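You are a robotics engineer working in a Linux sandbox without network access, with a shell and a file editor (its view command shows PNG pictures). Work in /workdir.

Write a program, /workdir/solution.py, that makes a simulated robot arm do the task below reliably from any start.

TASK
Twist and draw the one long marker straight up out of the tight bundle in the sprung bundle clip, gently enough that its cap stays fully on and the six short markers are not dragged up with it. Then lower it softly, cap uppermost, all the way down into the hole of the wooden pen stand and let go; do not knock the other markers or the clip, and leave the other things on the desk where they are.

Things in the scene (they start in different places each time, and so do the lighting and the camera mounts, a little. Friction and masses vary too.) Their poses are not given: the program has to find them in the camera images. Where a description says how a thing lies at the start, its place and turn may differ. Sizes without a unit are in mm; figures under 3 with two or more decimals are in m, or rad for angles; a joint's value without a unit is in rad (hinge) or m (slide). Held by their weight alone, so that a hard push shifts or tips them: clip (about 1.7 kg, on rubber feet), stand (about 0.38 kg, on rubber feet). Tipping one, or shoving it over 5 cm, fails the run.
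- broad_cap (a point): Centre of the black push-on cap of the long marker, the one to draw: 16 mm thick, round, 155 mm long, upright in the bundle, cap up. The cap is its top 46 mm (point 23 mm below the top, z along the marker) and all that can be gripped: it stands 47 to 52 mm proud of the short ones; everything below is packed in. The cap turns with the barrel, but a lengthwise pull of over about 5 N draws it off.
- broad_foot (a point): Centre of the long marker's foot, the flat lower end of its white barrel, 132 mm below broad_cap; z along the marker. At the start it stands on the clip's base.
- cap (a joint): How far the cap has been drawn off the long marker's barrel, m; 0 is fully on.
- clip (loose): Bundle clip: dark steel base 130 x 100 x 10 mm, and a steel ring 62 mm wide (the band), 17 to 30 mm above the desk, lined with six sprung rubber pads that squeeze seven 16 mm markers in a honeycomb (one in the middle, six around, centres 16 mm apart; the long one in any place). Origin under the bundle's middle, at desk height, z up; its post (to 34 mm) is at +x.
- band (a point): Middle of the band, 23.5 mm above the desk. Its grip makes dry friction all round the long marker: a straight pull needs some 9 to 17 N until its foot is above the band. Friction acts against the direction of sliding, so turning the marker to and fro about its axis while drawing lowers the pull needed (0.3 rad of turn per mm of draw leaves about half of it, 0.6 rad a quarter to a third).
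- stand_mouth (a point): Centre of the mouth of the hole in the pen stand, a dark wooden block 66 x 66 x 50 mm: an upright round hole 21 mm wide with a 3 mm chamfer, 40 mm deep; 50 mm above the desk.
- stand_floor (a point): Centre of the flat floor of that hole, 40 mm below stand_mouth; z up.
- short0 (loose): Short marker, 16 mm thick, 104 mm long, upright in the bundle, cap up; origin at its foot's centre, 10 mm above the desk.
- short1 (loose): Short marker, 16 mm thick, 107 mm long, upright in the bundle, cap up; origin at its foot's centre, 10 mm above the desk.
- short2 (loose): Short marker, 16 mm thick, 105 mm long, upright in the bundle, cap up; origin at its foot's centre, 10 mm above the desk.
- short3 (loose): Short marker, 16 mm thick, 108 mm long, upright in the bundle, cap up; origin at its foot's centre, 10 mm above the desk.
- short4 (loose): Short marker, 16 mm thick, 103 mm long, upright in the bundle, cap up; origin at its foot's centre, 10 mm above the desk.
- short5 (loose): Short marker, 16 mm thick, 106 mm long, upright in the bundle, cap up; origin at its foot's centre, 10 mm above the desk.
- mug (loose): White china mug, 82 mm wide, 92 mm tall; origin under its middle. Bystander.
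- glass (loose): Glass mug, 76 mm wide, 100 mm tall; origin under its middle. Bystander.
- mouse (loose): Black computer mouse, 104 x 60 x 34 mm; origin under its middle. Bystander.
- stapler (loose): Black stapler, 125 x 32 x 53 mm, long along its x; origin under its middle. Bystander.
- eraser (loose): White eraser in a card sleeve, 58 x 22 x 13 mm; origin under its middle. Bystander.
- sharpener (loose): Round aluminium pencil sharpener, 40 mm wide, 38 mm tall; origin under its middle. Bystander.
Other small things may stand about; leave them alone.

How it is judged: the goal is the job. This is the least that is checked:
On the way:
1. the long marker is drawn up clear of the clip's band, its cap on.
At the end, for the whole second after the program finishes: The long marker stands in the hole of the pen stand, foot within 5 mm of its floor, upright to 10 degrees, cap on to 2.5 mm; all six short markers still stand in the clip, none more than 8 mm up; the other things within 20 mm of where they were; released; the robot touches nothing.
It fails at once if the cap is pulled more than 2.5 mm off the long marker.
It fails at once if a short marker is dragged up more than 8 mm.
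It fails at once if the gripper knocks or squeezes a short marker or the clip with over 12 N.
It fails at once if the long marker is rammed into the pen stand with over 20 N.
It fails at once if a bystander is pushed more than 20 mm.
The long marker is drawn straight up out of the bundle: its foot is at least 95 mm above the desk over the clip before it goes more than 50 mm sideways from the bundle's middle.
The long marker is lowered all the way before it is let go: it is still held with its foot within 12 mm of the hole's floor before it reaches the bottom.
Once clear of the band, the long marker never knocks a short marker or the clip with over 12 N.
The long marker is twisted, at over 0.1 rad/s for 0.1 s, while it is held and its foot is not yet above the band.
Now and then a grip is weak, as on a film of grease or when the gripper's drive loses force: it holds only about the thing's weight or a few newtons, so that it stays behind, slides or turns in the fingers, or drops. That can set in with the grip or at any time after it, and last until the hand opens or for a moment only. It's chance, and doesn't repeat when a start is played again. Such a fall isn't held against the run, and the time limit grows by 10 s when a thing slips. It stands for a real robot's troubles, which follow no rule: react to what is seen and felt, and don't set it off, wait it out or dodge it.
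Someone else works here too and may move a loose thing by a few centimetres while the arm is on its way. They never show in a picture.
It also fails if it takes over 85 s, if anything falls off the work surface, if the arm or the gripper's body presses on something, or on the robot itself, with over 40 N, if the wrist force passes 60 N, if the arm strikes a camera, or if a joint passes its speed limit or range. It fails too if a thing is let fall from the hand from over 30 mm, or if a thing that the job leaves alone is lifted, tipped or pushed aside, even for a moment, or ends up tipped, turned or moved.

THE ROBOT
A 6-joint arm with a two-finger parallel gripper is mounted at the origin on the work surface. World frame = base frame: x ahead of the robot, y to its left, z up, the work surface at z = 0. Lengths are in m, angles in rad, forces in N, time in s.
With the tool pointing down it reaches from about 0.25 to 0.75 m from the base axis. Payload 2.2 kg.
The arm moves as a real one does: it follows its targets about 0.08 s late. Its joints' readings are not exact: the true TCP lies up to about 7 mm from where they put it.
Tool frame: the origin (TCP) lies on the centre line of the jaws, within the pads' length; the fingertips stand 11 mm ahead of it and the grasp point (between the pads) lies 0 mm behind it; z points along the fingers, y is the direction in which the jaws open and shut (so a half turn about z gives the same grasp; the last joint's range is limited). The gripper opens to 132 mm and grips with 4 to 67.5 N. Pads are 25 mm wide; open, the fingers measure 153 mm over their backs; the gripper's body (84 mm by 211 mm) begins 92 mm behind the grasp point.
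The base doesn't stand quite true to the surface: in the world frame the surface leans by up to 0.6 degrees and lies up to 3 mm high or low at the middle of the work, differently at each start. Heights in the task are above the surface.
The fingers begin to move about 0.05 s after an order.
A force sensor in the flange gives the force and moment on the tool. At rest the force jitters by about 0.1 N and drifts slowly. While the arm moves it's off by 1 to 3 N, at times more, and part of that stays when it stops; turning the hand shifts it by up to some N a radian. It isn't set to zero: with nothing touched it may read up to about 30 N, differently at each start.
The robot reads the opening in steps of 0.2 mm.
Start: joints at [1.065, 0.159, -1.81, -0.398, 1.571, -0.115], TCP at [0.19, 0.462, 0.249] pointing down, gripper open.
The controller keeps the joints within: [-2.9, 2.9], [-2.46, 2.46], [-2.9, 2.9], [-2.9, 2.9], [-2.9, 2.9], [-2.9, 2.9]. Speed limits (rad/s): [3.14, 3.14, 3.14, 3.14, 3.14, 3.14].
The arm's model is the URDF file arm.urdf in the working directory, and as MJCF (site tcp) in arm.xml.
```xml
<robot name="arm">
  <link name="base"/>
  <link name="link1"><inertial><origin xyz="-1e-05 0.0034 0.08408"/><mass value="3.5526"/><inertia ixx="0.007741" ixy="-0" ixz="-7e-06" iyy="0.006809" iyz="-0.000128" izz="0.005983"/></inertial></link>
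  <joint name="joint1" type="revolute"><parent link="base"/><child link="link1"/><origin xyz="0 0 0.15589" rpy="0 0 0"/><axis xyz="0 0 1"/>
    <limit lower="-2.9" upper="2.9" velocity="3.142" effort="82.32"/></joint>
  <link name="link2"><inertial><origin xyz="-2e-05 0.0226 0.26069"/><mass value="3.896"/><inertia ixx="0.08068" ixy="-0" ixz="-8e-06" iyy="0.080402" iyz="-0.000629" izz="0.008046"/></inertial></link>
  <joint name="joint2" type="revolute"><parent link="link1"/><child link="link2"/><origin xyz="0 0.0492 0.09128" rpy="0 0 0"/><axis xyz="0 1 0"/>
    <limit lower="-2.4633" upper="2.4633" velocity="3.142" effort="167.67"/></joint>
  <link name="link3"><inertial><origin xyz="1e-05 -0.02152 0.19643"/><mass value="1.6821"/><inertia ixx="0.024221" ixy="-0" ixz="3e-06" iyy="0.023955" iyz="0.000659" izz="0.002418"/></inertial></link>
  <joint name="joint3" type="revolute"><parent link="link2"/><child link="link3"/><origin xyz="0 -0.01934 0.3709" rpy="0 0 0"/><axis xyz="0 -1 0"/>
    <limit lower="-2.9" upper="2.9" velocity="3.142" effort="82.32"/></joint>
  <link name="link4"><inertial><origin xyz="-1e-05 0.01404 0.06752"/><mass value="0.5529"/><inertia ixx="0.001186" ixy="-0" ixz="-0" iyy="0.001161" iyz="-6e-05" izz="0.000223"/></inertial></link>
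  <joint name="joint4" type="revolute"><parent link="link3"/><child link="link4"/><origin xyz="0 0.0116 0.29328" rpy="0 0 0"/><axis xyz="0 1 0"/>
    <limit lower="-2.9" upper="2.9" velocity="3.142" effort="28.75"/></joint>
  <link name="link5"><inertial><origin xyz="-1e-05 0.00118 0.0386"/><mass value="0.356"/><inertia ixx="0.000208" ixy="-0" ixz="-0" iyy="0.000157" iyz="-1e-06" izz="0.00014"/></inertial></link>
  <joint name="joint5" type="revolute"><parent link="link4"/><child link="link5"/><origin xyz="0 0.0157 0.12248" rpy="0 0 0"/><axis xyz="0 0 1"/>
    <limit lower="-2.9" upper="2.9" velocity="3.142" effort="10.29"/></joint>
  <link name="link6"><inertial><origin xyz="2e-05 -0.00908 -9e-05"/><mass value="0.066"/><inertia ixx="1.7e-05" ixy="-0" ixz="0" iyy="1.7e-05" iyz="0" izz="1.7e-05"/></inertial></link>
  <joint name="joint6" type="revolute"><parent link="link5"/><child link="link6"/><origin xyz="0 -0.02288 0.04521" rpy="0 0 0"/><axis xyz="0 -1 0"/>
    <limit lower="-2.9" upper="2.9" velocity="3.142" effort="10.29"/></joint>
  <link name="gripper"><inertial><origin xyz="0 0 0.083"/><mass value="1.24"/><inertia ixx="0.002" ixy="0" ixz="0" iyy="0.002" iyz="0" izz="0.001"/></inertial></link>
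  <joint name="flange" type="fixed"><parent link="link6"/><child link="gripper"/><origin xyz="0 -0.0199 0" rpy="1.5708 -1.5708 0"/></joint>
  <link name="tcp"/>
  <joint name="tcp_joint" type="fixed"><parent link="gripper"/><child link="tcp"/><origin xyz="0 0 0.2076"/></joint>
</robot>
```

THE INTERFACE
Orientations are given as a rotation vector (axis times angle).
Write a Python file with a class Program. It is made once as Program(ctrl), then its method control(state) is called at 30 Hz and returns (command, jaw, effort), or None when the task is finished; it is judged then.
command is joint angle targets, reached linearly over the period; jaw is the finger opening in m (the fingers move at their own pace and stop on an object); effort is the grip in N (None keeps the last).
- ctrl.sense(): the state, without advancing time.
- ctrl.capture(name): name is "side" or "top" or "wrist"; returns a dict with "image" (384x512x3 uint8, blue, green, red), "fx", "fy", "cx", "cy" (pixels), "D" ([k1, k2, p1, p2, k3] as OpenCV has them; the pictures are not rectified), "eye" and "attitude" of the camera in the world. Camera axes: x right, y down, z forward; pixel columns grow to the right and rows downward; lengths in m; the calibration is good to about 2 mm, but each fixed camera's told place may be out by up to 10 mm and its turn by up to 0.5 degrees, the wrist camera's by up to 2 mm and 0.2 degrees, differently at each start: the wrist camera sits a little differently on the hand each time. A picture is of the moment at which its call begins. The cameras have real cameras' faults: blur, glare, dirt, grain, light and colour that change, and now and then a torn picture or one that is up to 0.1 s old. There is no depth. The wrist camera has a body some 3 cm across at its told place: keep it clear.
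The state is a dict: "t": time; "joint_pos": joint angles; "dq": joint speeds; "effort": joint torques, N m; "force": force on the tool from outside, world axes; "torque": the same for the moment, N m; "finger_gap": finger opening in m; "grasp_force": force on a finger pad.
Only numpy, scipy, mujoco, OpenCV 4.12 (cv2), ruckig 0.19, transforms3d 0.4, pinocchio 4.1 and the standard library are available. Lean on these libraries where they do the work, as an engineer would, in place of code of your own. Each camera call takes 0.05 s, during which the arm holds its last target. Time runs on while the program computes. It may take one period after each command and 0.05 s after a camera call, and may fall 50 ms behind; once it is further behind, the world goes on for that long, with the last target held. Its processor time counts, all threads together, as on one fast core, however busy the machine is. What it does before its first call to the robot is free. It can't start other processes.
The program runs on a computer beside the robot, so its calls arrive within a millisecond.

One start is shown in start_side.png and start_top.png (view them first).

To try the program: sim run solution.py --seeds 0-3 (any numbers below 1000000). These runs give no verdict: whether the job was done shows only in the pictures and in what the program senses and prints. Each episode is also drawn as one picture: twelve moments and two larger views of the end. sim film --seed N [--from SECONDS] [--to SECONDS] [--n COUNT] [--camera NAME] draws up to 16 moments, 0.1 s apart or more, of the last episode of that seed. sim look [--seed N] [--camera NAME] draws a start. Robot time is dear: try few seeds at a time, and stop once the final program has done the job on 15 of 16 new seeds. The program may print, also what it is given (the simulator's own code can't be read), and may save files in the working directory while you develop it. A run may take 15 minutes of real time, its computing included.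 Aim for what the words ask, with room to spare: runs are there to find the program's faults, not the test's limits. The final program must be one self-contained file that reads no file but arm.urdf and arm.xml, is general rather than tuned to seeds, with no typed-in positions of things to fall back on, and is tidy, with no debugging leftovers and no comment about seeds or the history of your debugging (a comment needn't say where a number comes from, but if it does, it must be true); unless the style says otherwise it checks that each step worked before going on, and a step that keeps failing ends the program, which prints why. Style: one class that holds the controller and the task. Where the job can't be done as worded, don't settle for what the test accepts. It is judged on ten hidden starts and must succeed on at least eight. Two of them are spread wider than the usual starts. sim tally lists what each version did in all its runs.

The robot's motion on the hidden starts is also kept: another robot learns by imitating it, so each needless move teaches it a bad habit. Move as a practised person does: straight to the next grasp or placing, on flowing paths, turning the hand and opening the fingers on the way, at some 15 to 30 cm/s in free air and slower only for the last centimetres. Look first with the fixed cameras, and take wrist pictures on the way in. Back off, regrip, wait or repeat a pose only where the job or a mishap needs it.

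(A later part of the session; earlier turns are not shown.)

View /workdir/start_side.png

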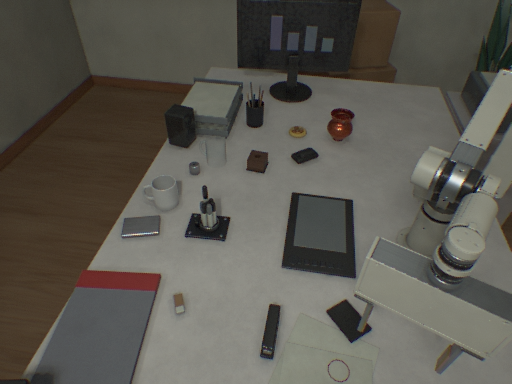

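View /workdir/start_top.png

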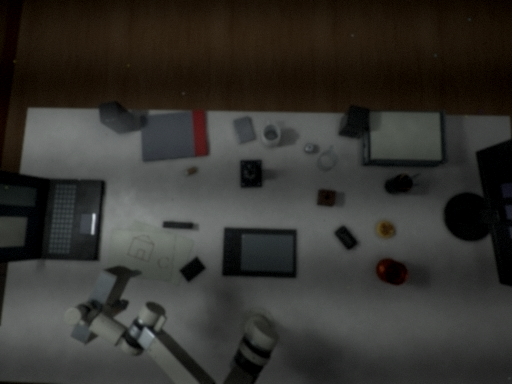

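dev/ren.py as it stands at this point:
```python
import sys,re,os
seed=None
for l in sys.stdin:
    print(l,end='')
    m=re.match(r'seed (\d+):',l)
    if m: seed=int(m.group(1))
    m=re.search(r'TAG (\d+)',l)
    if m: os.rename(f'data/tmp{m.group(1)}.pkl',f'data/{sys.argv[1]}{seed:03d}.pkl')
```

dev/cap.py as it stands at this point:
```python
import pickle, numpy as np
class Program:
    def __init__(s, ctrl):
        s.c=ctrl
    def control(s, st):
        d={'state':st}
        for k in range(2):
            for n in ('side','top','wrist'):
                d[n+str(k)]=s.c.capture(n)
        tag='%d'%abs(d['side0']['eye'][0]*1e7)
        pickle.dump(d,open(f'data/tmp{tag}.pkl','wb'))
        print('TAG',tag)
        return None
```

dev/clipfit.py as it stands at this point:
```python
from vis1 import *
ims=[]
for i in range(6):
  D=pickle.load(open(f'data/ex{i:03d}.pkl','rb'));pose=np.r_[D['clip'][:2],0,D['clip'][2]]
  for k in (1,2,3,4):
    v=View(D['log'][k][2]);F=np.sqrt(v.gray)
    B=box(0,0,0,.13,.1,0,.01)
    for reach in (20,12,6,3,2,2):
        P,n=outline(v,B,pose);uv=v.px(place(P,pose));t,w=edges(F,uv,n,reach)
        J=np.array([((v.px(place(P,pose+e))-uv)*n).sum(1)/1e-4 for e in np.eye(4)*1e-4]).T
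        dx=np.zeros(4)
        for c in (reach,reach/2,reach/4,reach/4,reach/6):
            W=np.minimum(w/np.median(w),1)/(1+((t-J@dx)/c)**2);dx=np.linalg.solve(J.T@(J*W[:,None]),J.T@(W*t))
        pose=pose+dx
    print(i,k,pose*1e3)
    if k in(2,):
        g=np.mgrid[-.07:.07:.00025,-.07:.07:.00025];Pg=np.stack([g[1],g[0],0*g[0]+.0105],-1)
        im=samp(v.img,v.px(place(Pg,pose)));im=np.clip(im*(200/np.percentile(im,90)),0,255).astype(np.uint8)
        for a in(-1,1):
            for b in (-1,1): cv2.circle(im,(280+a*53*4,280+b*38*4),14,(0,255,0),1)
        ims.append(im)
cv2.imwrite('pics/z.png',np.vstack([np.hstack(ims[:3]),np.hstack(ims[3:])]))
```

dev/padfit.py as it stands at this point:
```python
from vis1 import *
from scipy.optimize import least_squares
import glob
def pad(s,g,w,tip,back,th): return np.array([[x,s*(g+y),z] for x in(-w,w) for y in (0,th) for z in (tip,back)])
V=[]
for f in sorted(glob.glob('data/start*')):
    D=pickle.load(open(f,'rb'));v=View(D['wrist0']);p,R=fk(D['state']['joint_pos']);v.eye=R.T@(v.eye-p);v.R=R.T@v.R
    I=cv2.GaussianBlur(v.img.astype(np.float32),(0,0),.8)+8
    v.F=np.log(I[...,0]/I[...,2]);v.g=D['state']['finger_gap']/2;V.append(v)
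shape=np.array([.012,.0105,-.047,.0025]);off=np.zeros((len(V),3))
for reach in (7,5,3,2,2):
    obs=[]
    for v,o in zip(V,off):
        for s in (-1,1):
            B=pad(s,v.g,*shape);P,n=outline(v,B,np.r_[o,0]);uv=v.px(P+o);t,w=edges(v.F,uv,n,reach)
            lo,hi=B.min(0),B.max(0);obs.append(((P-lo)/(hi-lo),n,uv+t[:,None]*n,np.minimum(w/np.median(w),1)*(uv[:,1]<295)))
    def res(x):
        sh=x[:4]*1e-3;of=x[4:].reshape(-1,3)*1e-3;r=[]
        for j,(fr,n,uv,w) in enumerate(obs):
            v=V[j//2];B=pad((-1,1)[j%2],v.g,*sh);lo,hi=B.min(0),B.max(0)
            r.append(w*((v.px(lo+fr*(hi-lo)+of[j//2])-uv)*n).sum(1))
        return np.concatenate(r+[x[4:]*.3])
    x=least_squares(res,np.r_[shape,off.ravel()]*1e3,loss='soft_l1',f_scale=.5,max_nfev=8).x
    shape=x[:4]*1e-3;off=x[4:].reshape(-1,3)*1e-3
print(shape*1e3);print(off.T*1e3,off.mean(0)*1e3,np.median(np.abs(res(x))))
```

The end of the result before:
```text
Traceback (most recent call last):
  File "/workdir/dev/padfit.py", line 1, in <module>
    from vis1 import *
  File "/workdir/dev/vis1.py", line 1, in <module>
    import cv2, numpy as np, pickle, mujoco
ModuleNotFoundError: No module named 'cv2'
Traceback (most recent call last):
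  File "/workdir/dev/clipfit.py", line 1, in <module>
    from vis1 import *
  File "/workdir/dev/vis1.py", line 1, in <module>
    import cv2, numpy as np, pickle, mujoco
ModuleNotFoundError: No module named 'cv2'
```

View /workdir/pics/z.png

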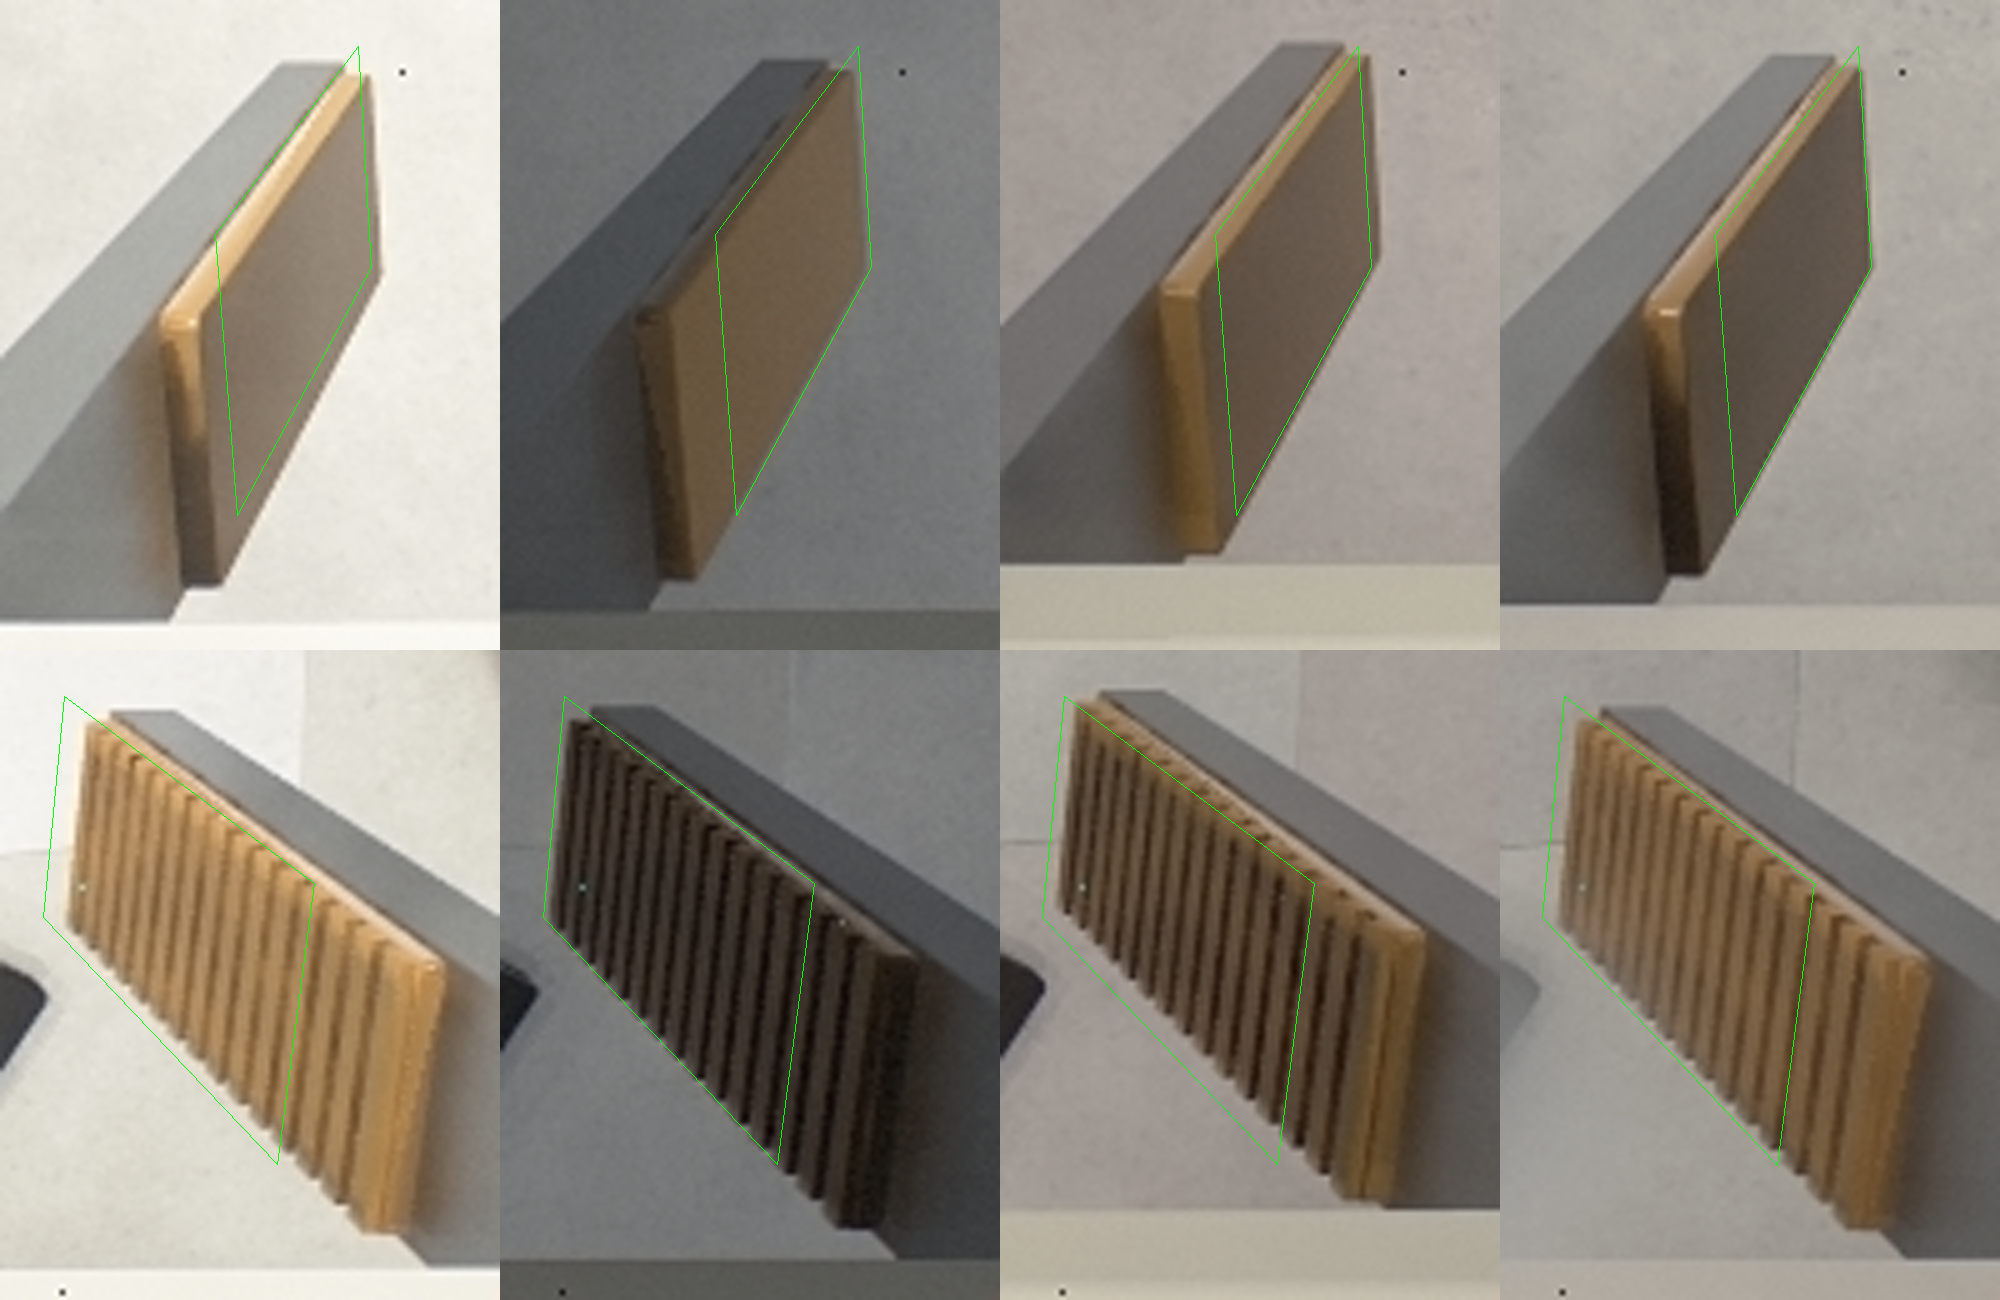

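```bash
cd /workdir; python dev/padfit.py; python dev/clipfit.py
```

View /workdir/pics/z.png

```text
[  9.87   8.13 -46.49   4.54]
[[-2.02 -1.81 -2.19 -0.64 -0.3   0.38 -0.81 -0.69 -1.55 -0.95 -2.1  -2.66 -0.37 -0.89 -1.77 -0.69 -2.1   0.91 -2.27 -1.43]
 [ 1.85  0.06  1.47  1.16  1.2   1.79  1.85  0.77  0.72  2.11  0.2   1.89  1.1   2.38  1.72 -0.52  0.98 -0.14  1.53  0.07]
 [-0.22  0.24  0.55 -0.7   1.52  1.02 -1.03 -0.63 -0.39  0.22  0.01  1.31 -0.85 -0.64  0.25 -1.09 -0.55  3.76 -0.58  0.25]] [-1.2   1.11  0.12] 0.27378184629948366
0 1 [ 555.25  246.42    1.43 2560.14]
0 2 [ 554.11  246.78    3.05 2560.51]
0 3 [ 557.22  245.54   19.7  2559.65]
0 4 [ 557.21  245.45   18.   2560.18]
1 1 [ 552.2  -295.61  -11.38  538.73]
1 2 [ 551.09 -293.85   -2.94  536.68]
1 3 [ 553.2  -292.31   -1.2   535.54]
1 4 [ 553.23 -292.35   -1.41  536.05]
2 1 [ 559.45  139.61   -4.37 2645.92]
2 2 [ 558.75  140.56   -2.37 2646.96]
2 3 [ 558.73  139.77   -0.1  2673.56]
2 4 [ 558.43  140.98   -2.46 2645.54]
3 1 [ 625.58 -113.74   -4.33   93.3 ]
3 2 [ 625.42 -112.72   -1.77   95.71]
3 3 [ 624.9  -113.13   -2.79   93.75]
3 4 [ 624.93 -113.05   -2.66   95.15]
4 1 [ 500.65  231.52   -3.18 2637.82]
4 2 [ 499.5   232.39    0.03 2637.42]
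4 3 [ 499.3   232.39    0.56 2636.37]
4 4 [ 499.43  232.4     0.3  2636.11]
5 1 [ 612.58  -72.47   -7.94 2878.71]
5 2 [ 615.85  -71.96   -3.49 2880.63]
5 3 [ 615.76  -71.7    -3.15 2880.6 ]
5 4 [ 615.77  -71.66   -3.04 2880.89]
```

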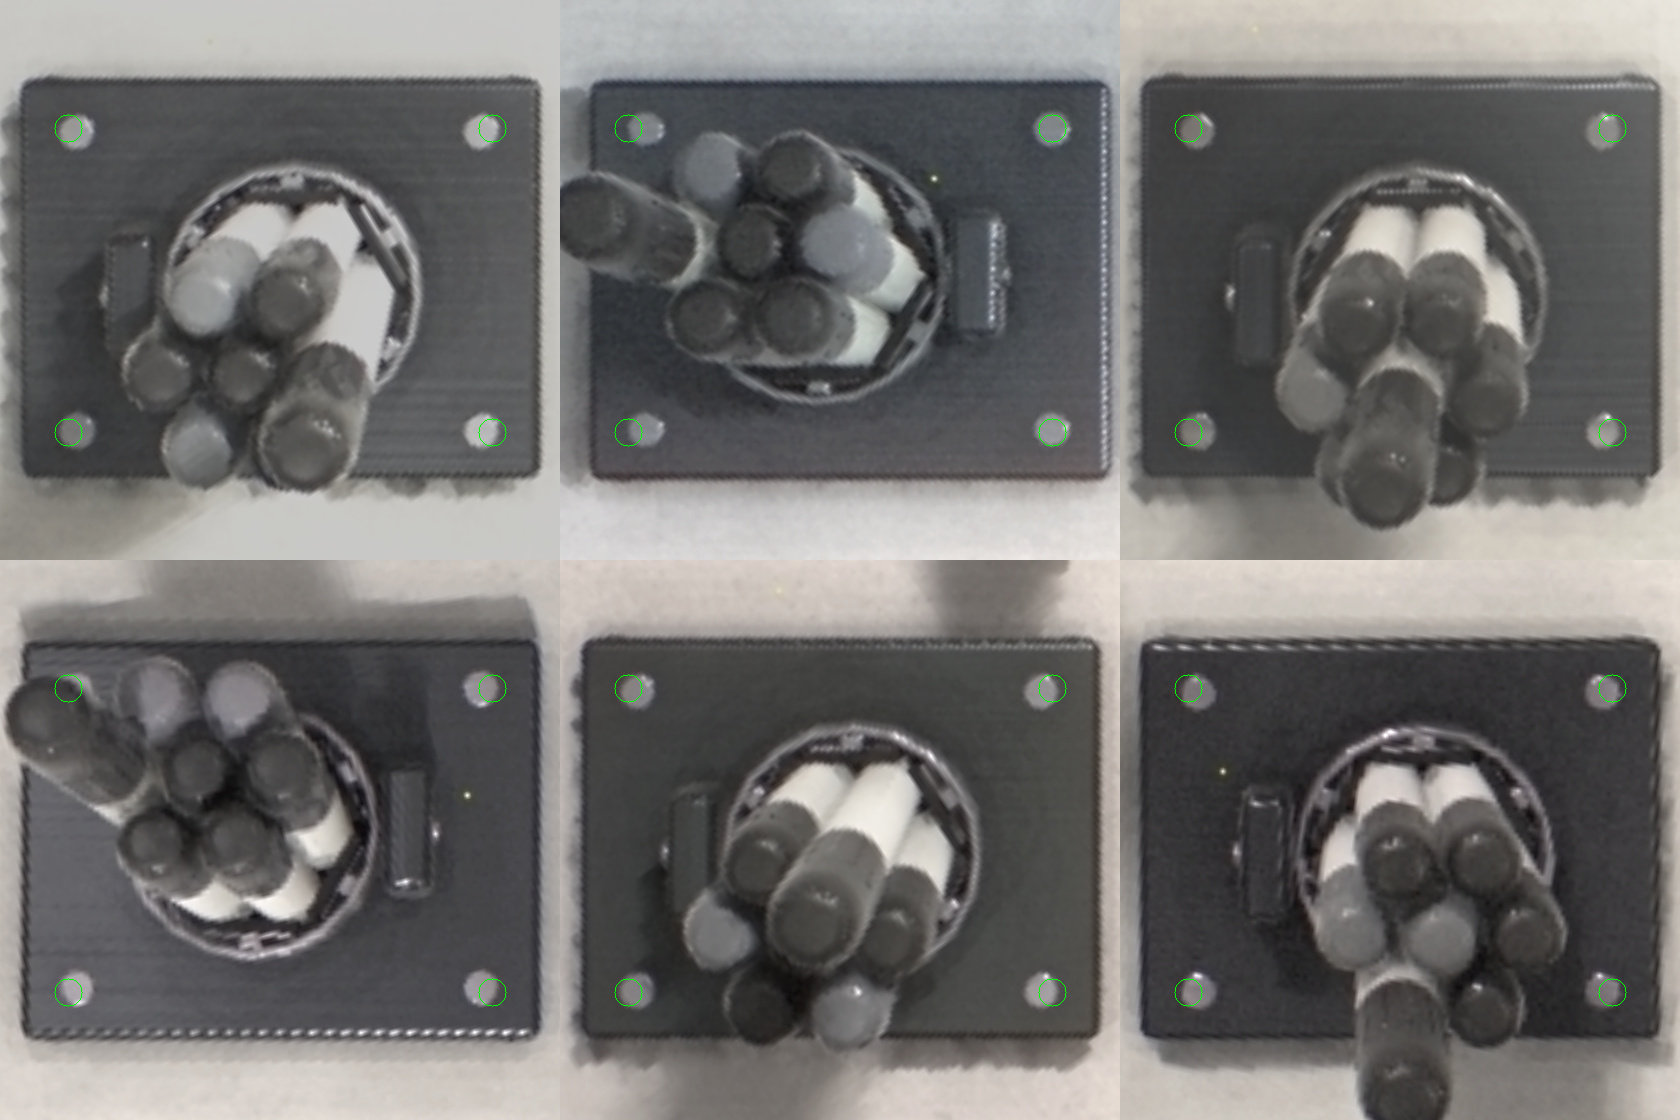

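```bash
cd /workdir; cat > solution.py <<'E'
"""Twist the long marker out of the bundle clip and stand it in the pen stand."""
from types import SimpleNamespace

import cv2
import mujoco
import numpy as np
import ruckig
from scipy.spatial.transform import Rotation

DT = 1 / 30
RADIUS, LENGTH, CAP_LENGTH = 0.008, 0.155, 0.046
GRIP_TO_FOOT = 0.132
PLATE_TOP, BAND_TOP, SHORT_TOP = 0.010, 0.030, 0.118
MOUTH, FLOOR = 0.050, 0.010
OPEN, GRIP = 0.056, 30.0


class Program:
    def __init__(self, ctrl):
        cv2.setNumThreads(1)
        self.ctrl = ctrl
        self.model = mujoco.MjModel.from_xml_path("arm.xml")
        self.data = mujoco.MjData(self.model)
        self.otg, self.plan, self.step = ruckig.Ruckig(5, DT), ruckig.InputParameter(5), ruckig.OutputParameter(5)
        self.mount = np.zeros(3)
        self.jaw, self.effort = OPEN, GRIP
        self.build_shapes()
        self.script = self.task()

    def control(self, state):
        self.state = state
        try:
            return next(self.script, None)
        except RuntimeError as why:
            print("Stopped:", why)
            return None

    # ---- shapes
    @staticmethod
    def box(xs, ys, zs):
        return np.array([[x, y, z] for x in xs for y in ys for z in zs])

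    @staticmethod
    def lathe(profile, at=(0, 0), n=24):
        a = np.linspace(0, 2 * np.pi, n, endpoint=False)
        return np.vstack([np.c_[at[0] + r * np.cos(a), at[1] + r * np.sin(a), np.full(n, z)] for r, z in profile])

    @staticmethod
    def place(points, pose):
        c, s = np.cos(pose[3]), np.sin(pose[3])
        return points @ np.array([[c, s, 0], [-s, c, 0], [0, 0, 1]]) + pose[:3]

    def build_shapes(self):
        self.plate = self.box((-0.065, 0.065), (-0.05, 0.05), (0.002, 0.009))
        self.screws = [self.lathe([(0.004, 0.011)], (x, y), 12) for x in (-0.051, 0.051) for y in (-0.037, 0.037)]
        self.bundle = self.lathe([(0.031, 0.017), (0.027, SHORT_TOP)], n=12)
        self.slots = np.vstack([np.zeros(3), self.lathe([(2 * RADIUS, 0)], n=6)])
        self.cap = self.lathe([(RADIUS, -CAP_LENGTH), (RADIUS, -0.003), (0.0073, -0.001), (0.0055, 0)])
        self.block = self.box((-0.033, 0.033), (-0.033, 0.033), (0.003, MOUTH))
        self.sole = self.box((-0.035, 0.035), (-0.035, 0.035), (0, 0.003))
        self.clip_look = [(self.plate, 0), (self.lathe([(0.022, 0.03), (0.022, 0.08)], n=12), 0.8),
                          (self.lathe([(0.022, 0.085), (0.022, 0.115)], n=12), 0.1)]
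        self.stand_look = [(self.sole, 0.1), (self.block, 0.25), (self.lathe([(0.011, MOUTH)], n=12), 0)]

    def pads(self, gap):
        return [self.box((-0.0111, 0.0087), 0.0011 + s * (gap / 2 + np.array([0, 0.0045])), (0.0082, -0.0464)) for s in (-1, 1)]

    # ---- arm
    def fk(self, q):
        self.data.qpos[:] = q
        mujoco.mj_kinematics(self.model, self.data)
        return self.data.site_xpos[0].copy(), self.data.site_xmat[0].reshape(3, 3).copy()

    @staticmethod
    def attitude(yaw, pitch):
        return Rotation.from_euler("ZYX", [yaw, pitch, np.pi]).as_matrix()

    def ik(self, pose, q):
        want, q, jac = self.attitude(*pose[3:]), q.copy(), np.zeros((6, 6))
        for _ in range(30):
            p, rot = self.fk(q)
            err = np.r_[pose[:3] - p, Rotation.from_matrix(want @ rot.T).as_rotvec()]
            if np.abs(err).max() < 1e-6:
                return q
            mujoco.mj_comPos(self.model, self.data)
            mujoco.mj_jacSite(self.model, self.data, jac[:3], jac[3:], 0)
            q += np.clip(np.linalg.solve(jac.T @ jac + 1e-6 * np.eye(6), jac.T @ err), -0.4, 0.4)
        raise RuntimeError("the place is out of reach")

    def start_motion(self):
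        self.q = np.array(self.state["joint_pos"])
        p, rot = self.fk(self.q)
        self.pose = np.r_[p, np.arctan2(rot[1, 0], rot[0, 0]), 0]
        self.plan.current_position = self.pose
        together, alone = ruckig.Synchronization.Time, ruckig.Synchronization.No
        self.plan.per_dof_synchronization = [together, together, alone, together, together]
        self.plan.max_acceleration = [0.7, 0.7, 0.7, 6, 4]
        self.plan.max_jerk = [5, 5, 7, 60, 30]

    def command(self):
        self.q = self.ik(self.pose, self.q)
        return self.q.copy(), self.jaw, self.effort

    def toward(self, goal, speed=0.28, climb=0.2):
        way = np.abs(goal[:2] - self.pose[:2]) + 1e-6
        share = np.maximum(way / np.linalg.norm(way), 0.3)
        self.plan.max_velocity = [*(speed * share), climb, 1.8, 1.0]
        self.plan.target_position = goal
        self.otg.update(self.plan, self.step)
        self.step.pass_to_input(self.plan)
        self.pose = np.array(self.step.new_position)
        return self.command()

    def move(self, goal, within=1e-5, **pace):
        while np.abs((goal - self.pose) * [1, 1, 1, 0.1, 0.1]).max() > within:
            yield self.toward(goal, **pace)

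    def wait(self, seconds):
        for _ in range(round(seconds / DT)):
            yield self.command()

    def tcp(self):
        return self.fk(self.state["joint_pos"])[0]

    # ---- pictures
    def view(self, shot, state=None):
        v = SimpleNamespace(image=shot["image"], eye=np.array(shot["eye"], float),
                            rot=Rotation.from_rotvec(shot["attitude"]).as_matrix(),
                            f=np.array([shot["fx"], shot["fy"]]), c=np.array([shot["cx"], shot["cy"]]))
        if np.abs(shot["D"]).max() > 1e-4:
            lens = np.array([[v.f[0], 0, v.c[0]], [0, v.f[1], v.c[1]], [0, 0, 1]])
            v.image = cv2.undistort(v.image, lens, np.asarray(shot["D"], float))
        v.colour = cv2.GaussianBlur(v.image.astype(np.float32), (0, 0), 0.7) + 6
        v.gray = cv2.cvtColor(v.colour, cv2.COLOR_BGR2GRAY)
        v.free = np.ones(v.gray.shape, np.uint8)
        if state is not None:
            v.tcp, v.hand = self.fk(state["joint_pos"])
            v.gap = state["finger_gap"]
            v.eye += v.hand @ self.mount
            v.free[296:] = 0
            for s in (-1, 1):
                finger = self.box((-0.015, 0.015), s * (v.gap / 2 + np.array([-0.002, 0.016])), (0.012, -0.09))
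                self.paint(v.free, self.pixels(v, finger @ v.hand.T + v.tcp), 0)
        return v

    def look(self, name):
        state = self.ctrl.sense() if name == "wrist" else None
        return self.view(self.ctrl.capture(name), state)

    @staticmethod
    def pixels(v, points):
        p = (points - v.eye) @ v.rot
        return p[..., :2] / p[..., 2:] * v.f + v.c

    @staticmethod
    def on_level(v, pixel, z):
        ray = v.rot @ np.r_[(pixel - v.c) / v.f, 1]
        return v.eye + ray * (z - v.eye[2]) / ray[2]

    @staticmethod
    def paint(image, corners, value):
        cv2.fillConvexPoly(image, cv2.convexHull(np.round(corners * 16).astype(np.int32)), value, cv2.LINE_8, 4)

    @staticmethod
    def sample(image, at):
        at = at.astype(np.float32)
        return cv2.remap(image, at[..., 0], at[..., 1], cv2.INTER_LINEAR)

    def match(self, v, look, pose, reach, yaws):
        """Slide a drawing of a thing over the picture; give the best correlation, pose, and redness."""
        middle = pose[:3] + [0, 0, 0.02]
        scale = v.f[0] / np.linalg.norm(v.eye - middle)
        shrink = min(1.0, 400 / scale)
        rim, slide = int(0.014 * scale * shrink) + 1, int(reach * scale * shrink) + 1
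        drawings = [[self.pixels(v, self.place(part, pose + [0, 0, 0, yaw])) * shrink for part, _ in look] for yaw in yaws]
        extent = np.vstack([np.vstack(d) for d in drawings])
        low = np.floor(extent.min(0)).astype(int) - rim
        size = np.ceil(extent.max(0)).astype(int) + rim + 1 - low
        if size.max() > 200:
            return 0, pose, 0
        warp = np.c_[shrink * np.eye(2), slide - low]
        patch = cv2.warpAffine(v.colour, warp, tuple(size + 2 * slide), borderMode=cv2.BORDER_REPLICATE)
        gray = cv2.cvtColor(patch, cv2.COLOR_BGR2GRAY)
        gray -= gray.mean()
        disc = cv2.getStructuringElement(cv2.MORPH_ELLIPSE, (2 * rim + 1, 2 * rim + 1))
        best = None
        for yaw, drawing in zip(yaws, drawings):
            template = np.ones(size[::-1], np.float32)
            for corners, (_, shade) in zip(drawing, look):
                self.paint(template, corners - low, shade)
            body = (template < 1).astype(np.float32)
            mask = cv2.dilate(body, disc)
            template = cv2.GaussianBlur(template, (0, 0), 0.8)
            template = (template - (template * mask).sum() / mask.sum()) * mask
            total, squares, product = (cv2.matchTemplate(a, b, cv2.TM_CCORR) for a, b in ((gray, mask), (gray * gray, mask), (gray, template)))
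            spread = np.maximum(squares - total * total / mask.sum(), 4 * mask.sum())
            _, score, _, at = cv2.minMaxLoc(product / np.sqrt(spread * (template * template).sum()))
            if best is None or score > best[0]:
                best = score, yaw, at, body > 0, mask > body
        score, yaw, at, body, around = best
        window = patch[at[1]:at[1] + size[1], at[0]:at[0] + size[0]]
        red = window[..., 2] / window[..., 1]
        found = self.on_level(v, self.pixels(v, middle) + (np.array(at) - slide) / shrink, middle[2])
        return score, np.r_[found[:2], pose[2], pose[3] + yaw], np.log(np.median(red[body]) / np.median(red[around]))

    def search(self, top, side, look, width, period, wooden):
        """Find a dark thing anywhere within reach with the two fixed cameras."""
        size = top.f[0] / top.eye[2] * width
        shade = np.log(top.gray)
        blob = cv2.GaussianBlur(shade, (0, 0), 0.6 * size) - cv2.GaussianBlur(shade, (0, 0), 0.3 * size)
        rows, cols = np.nonzero((blob == cv2.dilate(blob, np.ones((int(0.6 * size) | 1,) * 2))) & (blob > 0.03))
        spots = [self.on_level(top, np.array([cols[i], rows[i]]), 0.02)[:2] for i in np.argsort(-blob[rows, cols])]
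        spots = [p for p in spots if 0.2 < np.hypot(*p) < 0.82][:24]
        merit = lambda m: m[0] + wooden * min(m[2], 0.2)
        above = sorted((self.match(top, look, np.r_[p, 0, 0], 0.015, np.arange(0, period, np.pi / 8)) for p in spots), key=merit)
        best = 0, None
        for seen in above[-4:]:
            seen = self.match(top, look, seen[1], 0.008, (-0.2, -0.1, 0, 0.1, 0.2))
            other = self.match(side, look, seen[1], 0.035, (-0.12, 0, 0.12))
            if merit(seen) + merit(other) > 2 * best[0]:
                best = (merit(seen) + merit(other)) / 2, (seen[1] + other[1]) / 2
        return best

    def outline(self, v, body, pose, spacing=2.5):
        """Points on a convex body's outline, in its own frame, with their outward normals in the picture."""
        at = self.pixels(v, self.place(body, pose))
        hull = cv2.convexHull(at.astype(np.float32), returnPoints=False)[:, 0]
        hull = np.r_[hull, hull[0]]
        sides = np.diff(at[hull], axis=0)
        lengths = np.linalg.norm(sides, axis=1)
        run = np.r_[0, np.cumsum(lengths)]
        s = np.arange(spacing / 2, run[-1], spacing)
        k = np.searchsorted(run, s) - 1
        part = ((s - run[k]) / lengths[k])[:, None]
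        return body[hull[k]] * (1 - part) + body[hull[k + 1]] * part, np.c_[sides[k, 1], -sides[k, 0]] / lengths[k, None]

    def edges(self, image, at, normals, reach):
        """Offset and strength of the steepest rise along each normal."""
        t = np.arange(-reach - 1, reach + 1.01, 0.5)
        profile = self.sample(image, at[:, None] + t[None, :, None] * normals[:, None])
        rise = profile[:, 2:] - profile[:, :-2]
        k = rise[:, 1:-1].argmax(1) + 1
        a, b, c = (rise[np.arange(len(k)), k + j] for j in (-1, 0, 1))
        peak = np.clip(0.5 * (a - c) / np.minimum(a - 2 * b + c, -1e-9), -0.5, 0.5)
        return t[k + 1] + 0.5 * peak, b * ((b >= a) & (b >= c) & (b > 0))

    def fit(self, v, image, free, bodies, pose, slack, reaches, strong):
        """Fit (x, y, z, yaw) so that the bodies' outlines lie on edges; slack is each value's prior deviation.
        Gives the pose and the share of the visible outline that found its edge."""
        start, pose, slack = pose, pose.copy(), np.asarray(slack, float)
        for reach in reaches:
            found = []
            for i, (body, sign) in enumerate(bodies):
                points, normals = self.outline(v, body, pose)
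                found.append((points, normals * sign, np.full(len(points), sign < 0)))
            points, normals, bright = (np.concatenate(a) for a in zip(*found))
            at = self.pixels(v, self.place(points, pose))
            shown = self.sample(free, at[None])[0] > 0
            if shown.sum() < 12:
                return pose, 0
            points, normals, bright, at = points[shown], normals[shown], bright[shown], at[shown]
            offset, strength = self.edges(image, at, normals, reach)
            jac = np.array([((self.pixels(v, self.place(points, pose + e)) - at) * normals).sum(1) / 1e-4 for e in np.eye(4) * 1e-4]).T
            prior, change = np.diag(1 / slack ** 2), np.zeros(4)
            for width in reach * np.array([1, 0.5, 0.3, 0.25, 0.25]):
                weight = np.minimum(strength / strong, 1) / (1 + ((offset - jac @ change) / width) ** 2)
                change = np.linalg.solve(jac.T @ (jac * weight[:, None]) + prior, jac.T @ (weight * offset) + prior @ (start - pose))
            pose += change
        self.note("fit", v, at, offset - jac @ change, strength / strong, normals)
        return pose, np.mean((np.abs(offset - jac @ change) < 1) & (strength > 0.3 * strong))

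    def note(self, *a):
        pass

    def calibrate(self, v):
        """Correct the wrist camera's place on the hand by where it sees the finger pads."""
        local = SimpleNamespace(**{**vars(v), "eye": v.hand.T @ (v.eye - v.tcp), "rot": v.hand.T @ v.rot})
        free = np.ones_like(v.free)
        free[295:] = 0
        blue = np.log(v.colour[..., 0] / v.colour[..., 2])
        shift, share = self.fit(local, blue, free, [(pad, 1) for pad in self.pads(v.gap)], np.zeros(4),
                                (0.002, 0.002, 0.0005, 1e-6), (7, 5, 3, 2), 0.08)
        return -shift[:3], share

    def see_clip(self, v, guess, reach):
        score, pose, _ = self.match(v, self.clip_look, guess, reach, np.arange(-2, 3) * 0.1)
        free = v.free.copy()
        for part in (self.bundle, self.lathe([(0.026, SHORT_TOP), (0.026, PLATE_TOP + LENGTH)], n=12)):
            self.paint(free, self.pixels(v, self.place(part, pose)), 0)
        shade = np.log(v.gray)
        pose, share = self.fit(v, shade, free, [(self.plate, 1)], pose, (0.02, 0.02, 0.003, 0.2), (8, 4), 0.15)
        pose, share = self.fit(v, shade, free, [(self.plate, 1)] + [(s, -1) for s in self.screws], pose, (0.02, 0.02, 0.01, 0.2), (3, 2), 0.15)
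        return pose, share

    def cap_scores(self, v, clip):
        """How well the long cap shows in each place of the honeycomb, and where its top would then be."""
        shade = np.log(v.gray)
        gx, gy = cv2.Sobel(shade, -1, 1, 0, scale=1 / 8), cv2.Sobel(shade, -1, 0, 1, scale=1 / 8)
        rough = np.minimum(cv2.magnitude(gx, gy) / 0.1, 1)
        grid = np.mgrid[-6:7, -6:7].reshape(2, -1).T.astype(float)
        scores, tops = [], []
        for top in self.place(self.slots + [0, 0, PLATE_TOP + LENGTH], clip):
            pose = np.r_[top, 0]
            points, normals = self.outline(v, self.cap, pose)
            rim = self.pixels(v, points + top)
            at = grid[:, None] + rim
            rise = self.sample(gx, at) * normals[:, 0] + self.sample(gy, at) * normals[:, 1]
            inner = self.sample(rough, at - 4 * normals).mean(1)
            score = np.minimum(np.maximum(rise, -0.3 * rise) / 0.1, 1).mean(1) - 0.5 * inner - 0.001 * (grid ** 2).sum(1)
            k = score.argmax()
            scores.append(score[k])
            tops.append(self.on_level(v, self.pixels(v, top) + grid[k], top[2]))
        return np.array(scores), tops

    def see_cap(self, v, top):
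        pose, share = self.fit(v, np.log(v.gray), v.free, [(self.cap, 1)], np.r_[top, 0], (0.003, 0.003, 1e-6, 1e-6), (2, 2), 0.15)
        return pose[:3], share

    def see_stand(self, v, guess, reach, held=True):
        score, pose, _ = self.match(v, self.stand_look, guess, reach, np.arange(-2, 3) * 0.12)
        free = v.free.copy()
        if held:
            self.paint(free, self.pixels(v, self.lathe([(0.011, -0.03), (0.013, GRIP_TO_FOOT + 0.003)], n=12) @ v.hand.T + v.tcp), 0)
        shade = np.log(v.colour[..., 0] ** 2 / v.colour[..., 2])
        return self.fit(v, shade, free, [(np.vstack([self.block, self.sole]), 1)], pose, (0.02, 0.02, 0.003, 0.2), (7, 4, 2, 2), 0.15)

    # ---- task
    def task(self):
        self.start_motion()
        top, side = self.look("top"), self.look("side")
        self.mount, share = self.calibrate(self.look("wrist"))
        s1, clip = self.search(top, side, self.clip_look, 0.115, np.pi, 0)
        s2, stand = self.search(top, side, self.stand_look, 0.07, np.pi / 2, 1)
        print("survey", share, self.mount, s1, clip, s2, stand)
        yaw = np.arctan2(clip[1], clip[0])
        cap = np.r_[clip[:2], 0.165]
        votes = np.zeros(7)
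        for near, height in ((0.12, 0.25), (0.04, 0.215), (0.004, 0.195), (0.001, 0.175)):
            goal = np.r_[cap[:2], height + clip[2], yaw, 0]
            while np.linalg.norm(goal[:2] - self.pose[:2]) > near or abs(goal[2] - self.pose[2]) > 0.012 + near:
                yield self.toward(goal)
            v = self.look("wrist")
            clip, share = self.see_clip(v, clip, 0.04)
            scores, tops = self.cap_scores(v, clip)
            votes += scores
            cap, cs = self.see_cap(v, tops[votes.argmax()])
            print("clip", self.state["t"], clip, share, scores, cap, cs)
        goal = np.r_[cap[:2], cap[2] - 0.023, yaw, 0]
        yield from self.move(goal, climb=0.08)
        yield from self.wait(0.1)
        self.look("wrist")
        self.jaw = 0
        while self.state["grasp_force"] < 0.6 * GRIP and self.state["finger_gap"] > 0.005:
            yield self.command()
        yield from self.wait(0.1)
        self.look("wrist")
        z0, side = self.pose[2], 1
        otg, plan, path = ruckig.Ruckig(1), ruckig.InputParameter(1), ruckig.Trajectory(1)
        plan.max_velocity, plan.max_acceleration, plan.max_jerk = [2.6], [20], [250]
        while self.pose[2] - z0 < 0.024:
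            plan.current_position, plan.target_position = [self.pose[3]], [yaw + side * 1.2]
            otg.calculate(plan, path)
            for t in np.arange(DT, path.duration + DT, DT):
                angle = path.at_time(min(t, path.duration))[0][0]
                self.pose[2] += abs(angle - self.pose[3]) / 1000
                self.pose[3] = angle
                yield self.command()
            self.look("wrist")
            side = -side
        self.plan.current_position = self.pose
        goal = np.r_[self.pose[:2], z0 + 0.128, yaw, 0]
        yield from self.move(goal, 0.006, climb=0.15)
        self.look("wrist")
        yaw = np.arctan2(stand[1], stand[0])
        for near, height in ((0.10, 0.138), (0.04, 0.138), (0.004, 0.075), (0.001, 0.062)):
            goal = np.r_[stand[:2], height + stand[2] + GRIP_TO_FOOT, yaw, 0]
            while np.linalg.norm(goal[:2] - self.pose[:2]) > near or abs(goal[2] - self.pose[2]) > 0.004 + near:
                yield self.toward(goal)
            stand, share = self.see_stand(self.look("wrist"), stand, 0.04)
            print("stand", self.state["t"], stand, share)
        goal = np.r_[stand[:2], stand[2] + GRIP_TO_FOOT + FLOOR - 0.006, yaw, 0]
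        f0 = self.state["force"][2]
        while self.pose[2] > goal[2] + 1e-4 and self.state["force"][2] - f0 < 3:
            foot = self.pose[2] - stand[2] - GRIP_TO_FOOT
            yield self.toward(goal, climb=0.04 if 0.02 < foot < 0.042 else 0.02 if foot > 0.03 else 0.006)
        print("down", self.pose[2] - stand[2] - GRIP_TO_FOOT, self.state["force"][2] - f0)
        yield from self.wait(0.2)
        self.look("wrist")
        self.jaw = OPEN
        yield from self.wait(0.4)
        yield from self.move(self.pose + [0, 0, 0.06, 0, 0])
        self.look("wrist")
E
cat > dev/tail.py <<'E'


import pickle, time
np.set_printoptions(precision=4, suppress=True, linewidth=170)
_P = Program
class _Ctrl:
    def __init__(s, c): s.c = c; s.shots = []
    def sense(s): return s.c.sense()
    def capture(s, n):
        st = s.c.sense(); r = s.c.capture(n); s.shots.append((n, st, r)); return r
class Program(_P):
    def __init__(s, ctrl):
        super().__init__(_Ctrl(ctrl)); s._log = []
    def control(s, st):
        try:
            r = super().control(st)
        except Exception:
            import traceback; print(traceback.format_exc()); r = None
        s._log.append((st, r, s.pose.copy()))
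        if r is None or (len(s._log) % 90 == 0 and DUMP):
            tag = '%d' % abs([x for x in s.ctrl.shots if x[0] == 'side'][0][2]['eye'][0] * 1e7)
            pickle.dump(dict(log=s._log, shots=s.ctrl.shots, mount=s.mount), open(f'data/tmp{tag}.pkl', 'wb'))
            if not hasattr(s, '_t'): s._t = 1; print('TAG', tag)
        return r
DUMP = False
E
cat > dev/go.sh <<'E'
#!/bin/bash
cd /workdir; cat solution.py dev/tail.py $3 > dev/logged.py; sim run dev/logged.py --seeds $1 | python dev/ren.py ${2:-run}
E
chmod +x dev/go.sh
cat > dev/off1.py <<'E'
import sys,pickle,time,glob;sys.path.insert(0,'.')
from solution import *
np.set_printoptions(precision=2,suppress=True,linewidth=190)
P=Program(None)
for i in range(6):
    D=pickle.load(open(f'data/ex{i:03d}.pkl','rb'));P.mount=np.zeros(3)
    P.mount,sh=P.calibrate(P.view(D['log'][0][2],D['log'][0][1]));print(i,'mount',P.mount*1e3,sh)
    c=np.r_[D['clip'][:2],0,D['clip'][2]];s=np.r_[D['stand'][:2],0,D['stand'][2]]
    for n,st,shot in D['log'][1:]:
        t=time.time();v=P.view(shot,st)
        if n=='clip':
            c,sh=P.see_clip(v,c,.04);sc,tops=P.cap_scores(v,c);k=sc.argmax();cap,cs=P.see_cap(v,tops[k])
            print('  ',c*1e3,'%.2f'%sh,sc,k,cap*1e3,'%.2f'%cs,(cap-P.place(P.slots,c)[k])[:2]*1e3,'%.0fms'%(1e3*(time.time()-t)))
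        else:
            s,sh=P.see_stand(v,s,.04,False);print('   S',s*1e3,'%.2f'%sh,'%.0fms'%(1e3*(time.time()-t)))
for f in sorted(glob.glob('data/start*')):
    D=pickle.load(open(f,'rb'));t=time.time();top,side=P.view(D['top0']),P.view(D['side0'])
    a=P.search(top,side,P.clip_look,.115,np.pi,0);b=P.search(top,side,P.stand_look,.07,np.pi/2,1)
    print(f,'%.2f %s %.2f %s %.2f'%(a[0],a[1],b[0],b[1],time.time()-t))
E
python dev/off1.py
```

```text
0 mount [ 0.88 -0.81  0.37] 0.8538011695906432
   [ 555.49  247.73    3.06 2560.73] 0.90 [0.11 0.3  0.21 0.04 0.05 0.05 0.24] 1 [536.68 258.42 168.06] 0.40 [-5.43  1.91] 36ms
   [ 554.72  247.87    3.95 2559.37] 0.93 [0.23 0.42 0.09 0.05 0.25 0.03 0.42] 6 [552.47 262.17 168.95] 0.57 [-3.18 -1.67] 28ms
   [ 554.43  247.69    4.09 2559.35] 0.91 [0.21 0.34 0.19 0.04 0.17 0.18 0.29] 1 [536.17 259.17 169.09] 0.49 [-4.9   2.68] 29ms
   [ 554.45  247.6     4.13 2559.85] 0.91 [ 0.18  0.36  0.14  0.02 -0.02  0.15  0.22] 1 [536.89 258.06 169.13] 0.39 [-4.19  1.67] 28ms
   S [ 562.02 -104.12    4.62  272.43] 0.94 18ms
   S [ 561.59 -104.69    3.76  269.99] 0.98 18ms
   S [ 561.59 -104.74    3.47  269.17] 0.98 17ms
1 mount [ 0.6   1.09 -0.  ] 0.7873563218390804
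   [ 552.12 -296.66  -10.81  537.45] 0.94 [0.39 0.16 0.3  0.16 0.54 0.11 0.11] 4 [ 535.14 -309.12  154.19] 0.60 [-3.24 -4.27] 28ms
   [ 551.39 -295.05   -5.24  531.41] 0.92 [0.07 0.32 0.29 0.23 0.41 0.37 0.15] 4 [ 536.2  -306.12  159.76] 0.37 [-1.39 -2.96] 28ms
   [ 553.13 -293.54   -0.35  533.67] 0.92 [0.27 0.23 0.17 0.21 0.39 0.07 0.35] 4 [ 536.35 -304.51  164.65] 0.28 [-3.01 -2.83] 28ms
   [ 553.15 -293.59   -0.34  534.52] 0.91 [0.24 0.32 0.06 0.15 0.35 0.06 0.28] 4 [ 535.77 -303.35  164.66] 0.35 [-3.61 -1.61] 28ms
   S [ 653.42  286.58    2.98 -112.39] 1.00 17ms
   S [ 654.25  287.74    2.94 -110.08] 0.96 16ms
   S [ 654.3   287.78    3.09 -111.13] 0.96 12ms
2 mount [ 1.03 -0.42 -0.04] 0.7558139534883721
   [ 560.42  140.53   -3.25 2646.68] 0.98 [0.44 0.06 0.11 0.15 0.11 0.27 0.06] 0 [556.36 141.73 161.75] 0.47 [-4.06  1.19] 21ms
   [ 559.73  141.32   -1.63 2647.21] 0.96 [0.41 0.13 0.08 0.05 0.15 0.19 0.12] 0 [556.   142.28 163.37] 0.56 [-3.73  0.96] 20ms
   [ 559.39  141.7    -1.55 2645.05] 0.93 [0.37 0.29 0.07 0.07 0.16 0.19 0.16] 0 [553.24 144.13 163.45] 0.47 [-6.14  2.43] 20ms
   [ 559.32  141.71   -1.18 2647.1 ] 0.82 [0.25 0.1  0.08 0.07 0.05 0.2  0.16] 0 [554.48 142.24 163.82] 0.44 [-4.84  0.53] 20ms
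   S [ 618.37 -135.52    2.14 1030.39] 0.98 13ms
   S [ 618.76 -135.48    3.55 1031.46] 0.93 13ms
   S [ 635.3  -144.36    3.79 1030.5 ] 0.95 13ms
3 mount [-0.45 -0.18  0.75] 0.6971428571428572
   [ 625.23 -113.13   -3.95   95.14] 0.96 [0.11 0.02 0.24 0.27 0.27 0.08 0.05] 4 [ 603.2  -116.4   161.05] 0.67 [-6.1  -1.76] 20ms
   [ 624.93 -112.59   -2.16   92.77] 0.88 [0.11 0.19 0.33 0.06 0.19 0.13 0.08] 2 [628.3  -95.83 162.84] 0.59 [-3.31  2.22] 20ms
   [ 624.41 -112.88   -2.42   93.62] 0.87 [0.24 0.28 0.15 0.2  0.34 0.08 0.13] 4 [ 601.66 -115.54  162.58] 0.78 [-6.83 -1.16] 20ms
   [ 624.47 -112.83   -2.34   94.64] 0.86 [0.26 0.24 0.13 0.15 0.29 0.1  0.11] 4 [ 602.72 -115.47  162.66] 0.55 [-5.82 -1.13] 20ms
   S [ 580.4   269.78    3.33 1159.97] 0.95 13ms
   S [ 581.43  271.29    2.96 1160.47] 0.94 13ms
   S [ 581.66  271.19    3.8  1161.16] 0.87 13ms
4 mount [-0.72 -0.39  0.62] 0.807909604519774
   [ 499.71  231.89   -2.23 2638.97] 0.98 [0.21 0.2  0.02 0.08 0.   0.04 0.5 ] 6 [494.77 249.65 162.77] 0.57 [-4.6   1.77] 25ms
   [ 498.77  232.4    -0.15 2637.67] 0.97 [0.36 0.16 0.12 0.09 0.24 0.23 0.34] 0 [497.09 236.26 164.85] 0.41 [-1.68  3.85] 22ms
   [ 498.47  232.49    0.49 2635.28] 0.93 [ 0.29  0.19 -0.    0.02  0.25  0.2   0.38] 6 [494.19 249.65 165.49] 0.59 [-4.01  1.15] 20ms
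   [ 498.63  232.52    0.31 2635.25] 0.91 [ 0.33  0.14 -0.01 -0.02  0.07  0.25  0.37] 6 [495.27 250.42 165.31] 0.39 [-3.09  1.9 ] 21ms
   S [ 495.69 -185.07    3.06 1178.75] 0.97 13ms
   S [ 495.36 -184.63    4.1  1177.12] 0.97 13ms
   S [ 495.57 -184.73    4.86 1179.98] 0.97 13ms
5 mount [-1.5  -0.69 -0.79] 0.7287234042553191
   [ 614.52  -71.87   -4.49 2879.74] 0.86 [0.29 0.28 0.21 0.7  0.13 0.24 0.27] 3 [614.05 -88.06 160.51] 0.91 [-4.61 -0.74] 20ms
   [ 614.44  -71.11   -2.26 2880.45] 0.97 [0.11 0.42 0.1  0.47 0.28 0.3  0.17] 3 [613.51 -86.35 162.74] 0.56 [-5.08  0.22] 20ms
   [ 614.22  -70.9    -1.73 2880.14] 0.95 [0.23 0.15 0.28 0.42 0.18 0.35 0.28] 3 [612.8  -85.59 163.27] 0.49 [-5.57  0.77] 19ms
   [ 614.25  -70.86   -1.55 2880.97] 0.95 [0.23 0.1  0.15 0.36 0.23 0.33 0.17] 3 [614.04 -87.49 163.45] 0.39 [-4.37 -1.18] 19ms
   S [ 654.5   110.64    0.58 1021.3 ] 0.97 12ms
   S [ 655.56  110.99    3.44 1020.18] 0.96 12ms
   S [ 655.68  111.1     4.13 1018.59] 0.93 12ms
data/start000.pkl 0.87 [0.56 0.25 0.   2.55] 1.11 [ 0.57 -0.1   0.    0.29] 0.37
data/start001.pkl 0.91 [ 0.55 -0.28  0.    0.59] 1.02 [ 0.64  0.3   0.   -0.1 ] 0.32
data/start002.pkl 0.91 [0.57 0.15 0.   2.65] 1.14 [ 0.63 -0.12  0.    1.08] 0.36
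data/start003.pkl 0.90 [ 0.63 -0.11  0.    0.1 ] 1.01 [0.59 0.24 0.   1.32] 0.36
data/start004.pkl 0.86 [0.49 0.24 0.   2.65] 1.13 [ 0.49 -0.18  0.    1.22] 0.36
data/start005.pkl 0.89 [ 0.61 -0.07  0.    2.85] 1.06 [0.65 0.12 0.   0.99] 0.31
data/start006.pkl 0.93 [ 0.57 -0.1   0.    2.95] 1.09 [0.6  0.2  0.   0.33] 0.33
data/start007.pkl 0.92 [ 0.63 -0.12  0.    2.81] 1.10 [0.49 0.31 0.   0.35] 0.35
data/start008.pkl 0.90 [0.56 0.25 0.   0.39] 1.16 [ 0.52 -0.28  0.   -0.1 ] 0.35
data/start009.pkl 0.90 [ 0.6  -0.04  0.    0.29] 1.06 [0.61 0.23 0.   0.73] 0.33
data/start010.pkl 0.91 [0.56 0.09 0.   2.71] 1.14 [ 0.59 -0.15  0.    0.35] 0.35
data/start011.pkl 0.90 [0.59 0.09 0.   2.55] 1.04 [ 0.51 -0.05  0.    1.18] 0.35
data/start012.pkl 0.90 [ 0.65 -0.26  0.    2.75] 1.06 [0.57 0.12 0.   1.08] 0.31
data/start013.pkl 0.92 [ 0.55 -0.14  0.    2.85] 1.12 [0.54 0.09 0.   0.98] 0.33
data/start014.pkl 0.90 [ 0.58 -0.17  0.    0.49] 1.03 [0.57 0.05 0.   0.2 ] 0.37
data/start015.pkl 0.91 [0.55 0.15 0.   2.65] 1.10 [ 0.49 -0.24  0.    1.34] 0.34
data/start016.pkl 0.91 [ 0.46 -0.32  0.   -0.2 ] 1.10 [0.54 0.06 0.   0.43] 0.32
data/start017.pkl 0.91 [ 0.61  0.18  0.   -0.2 ] 1.14 [ 0.55 -0.24  0.    0.13] 0.36
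data/start018.pkl 0.92 [ 0.52 -0.22  0.    2.65] 1.04 [0.58 0.22 0.   0.14] 0.36
data/start019.pkl 0.91 [ 0.62 -0.21  0.    2.65] 1.09 [0.64 0.29 0.   0.  ] 0.36
```

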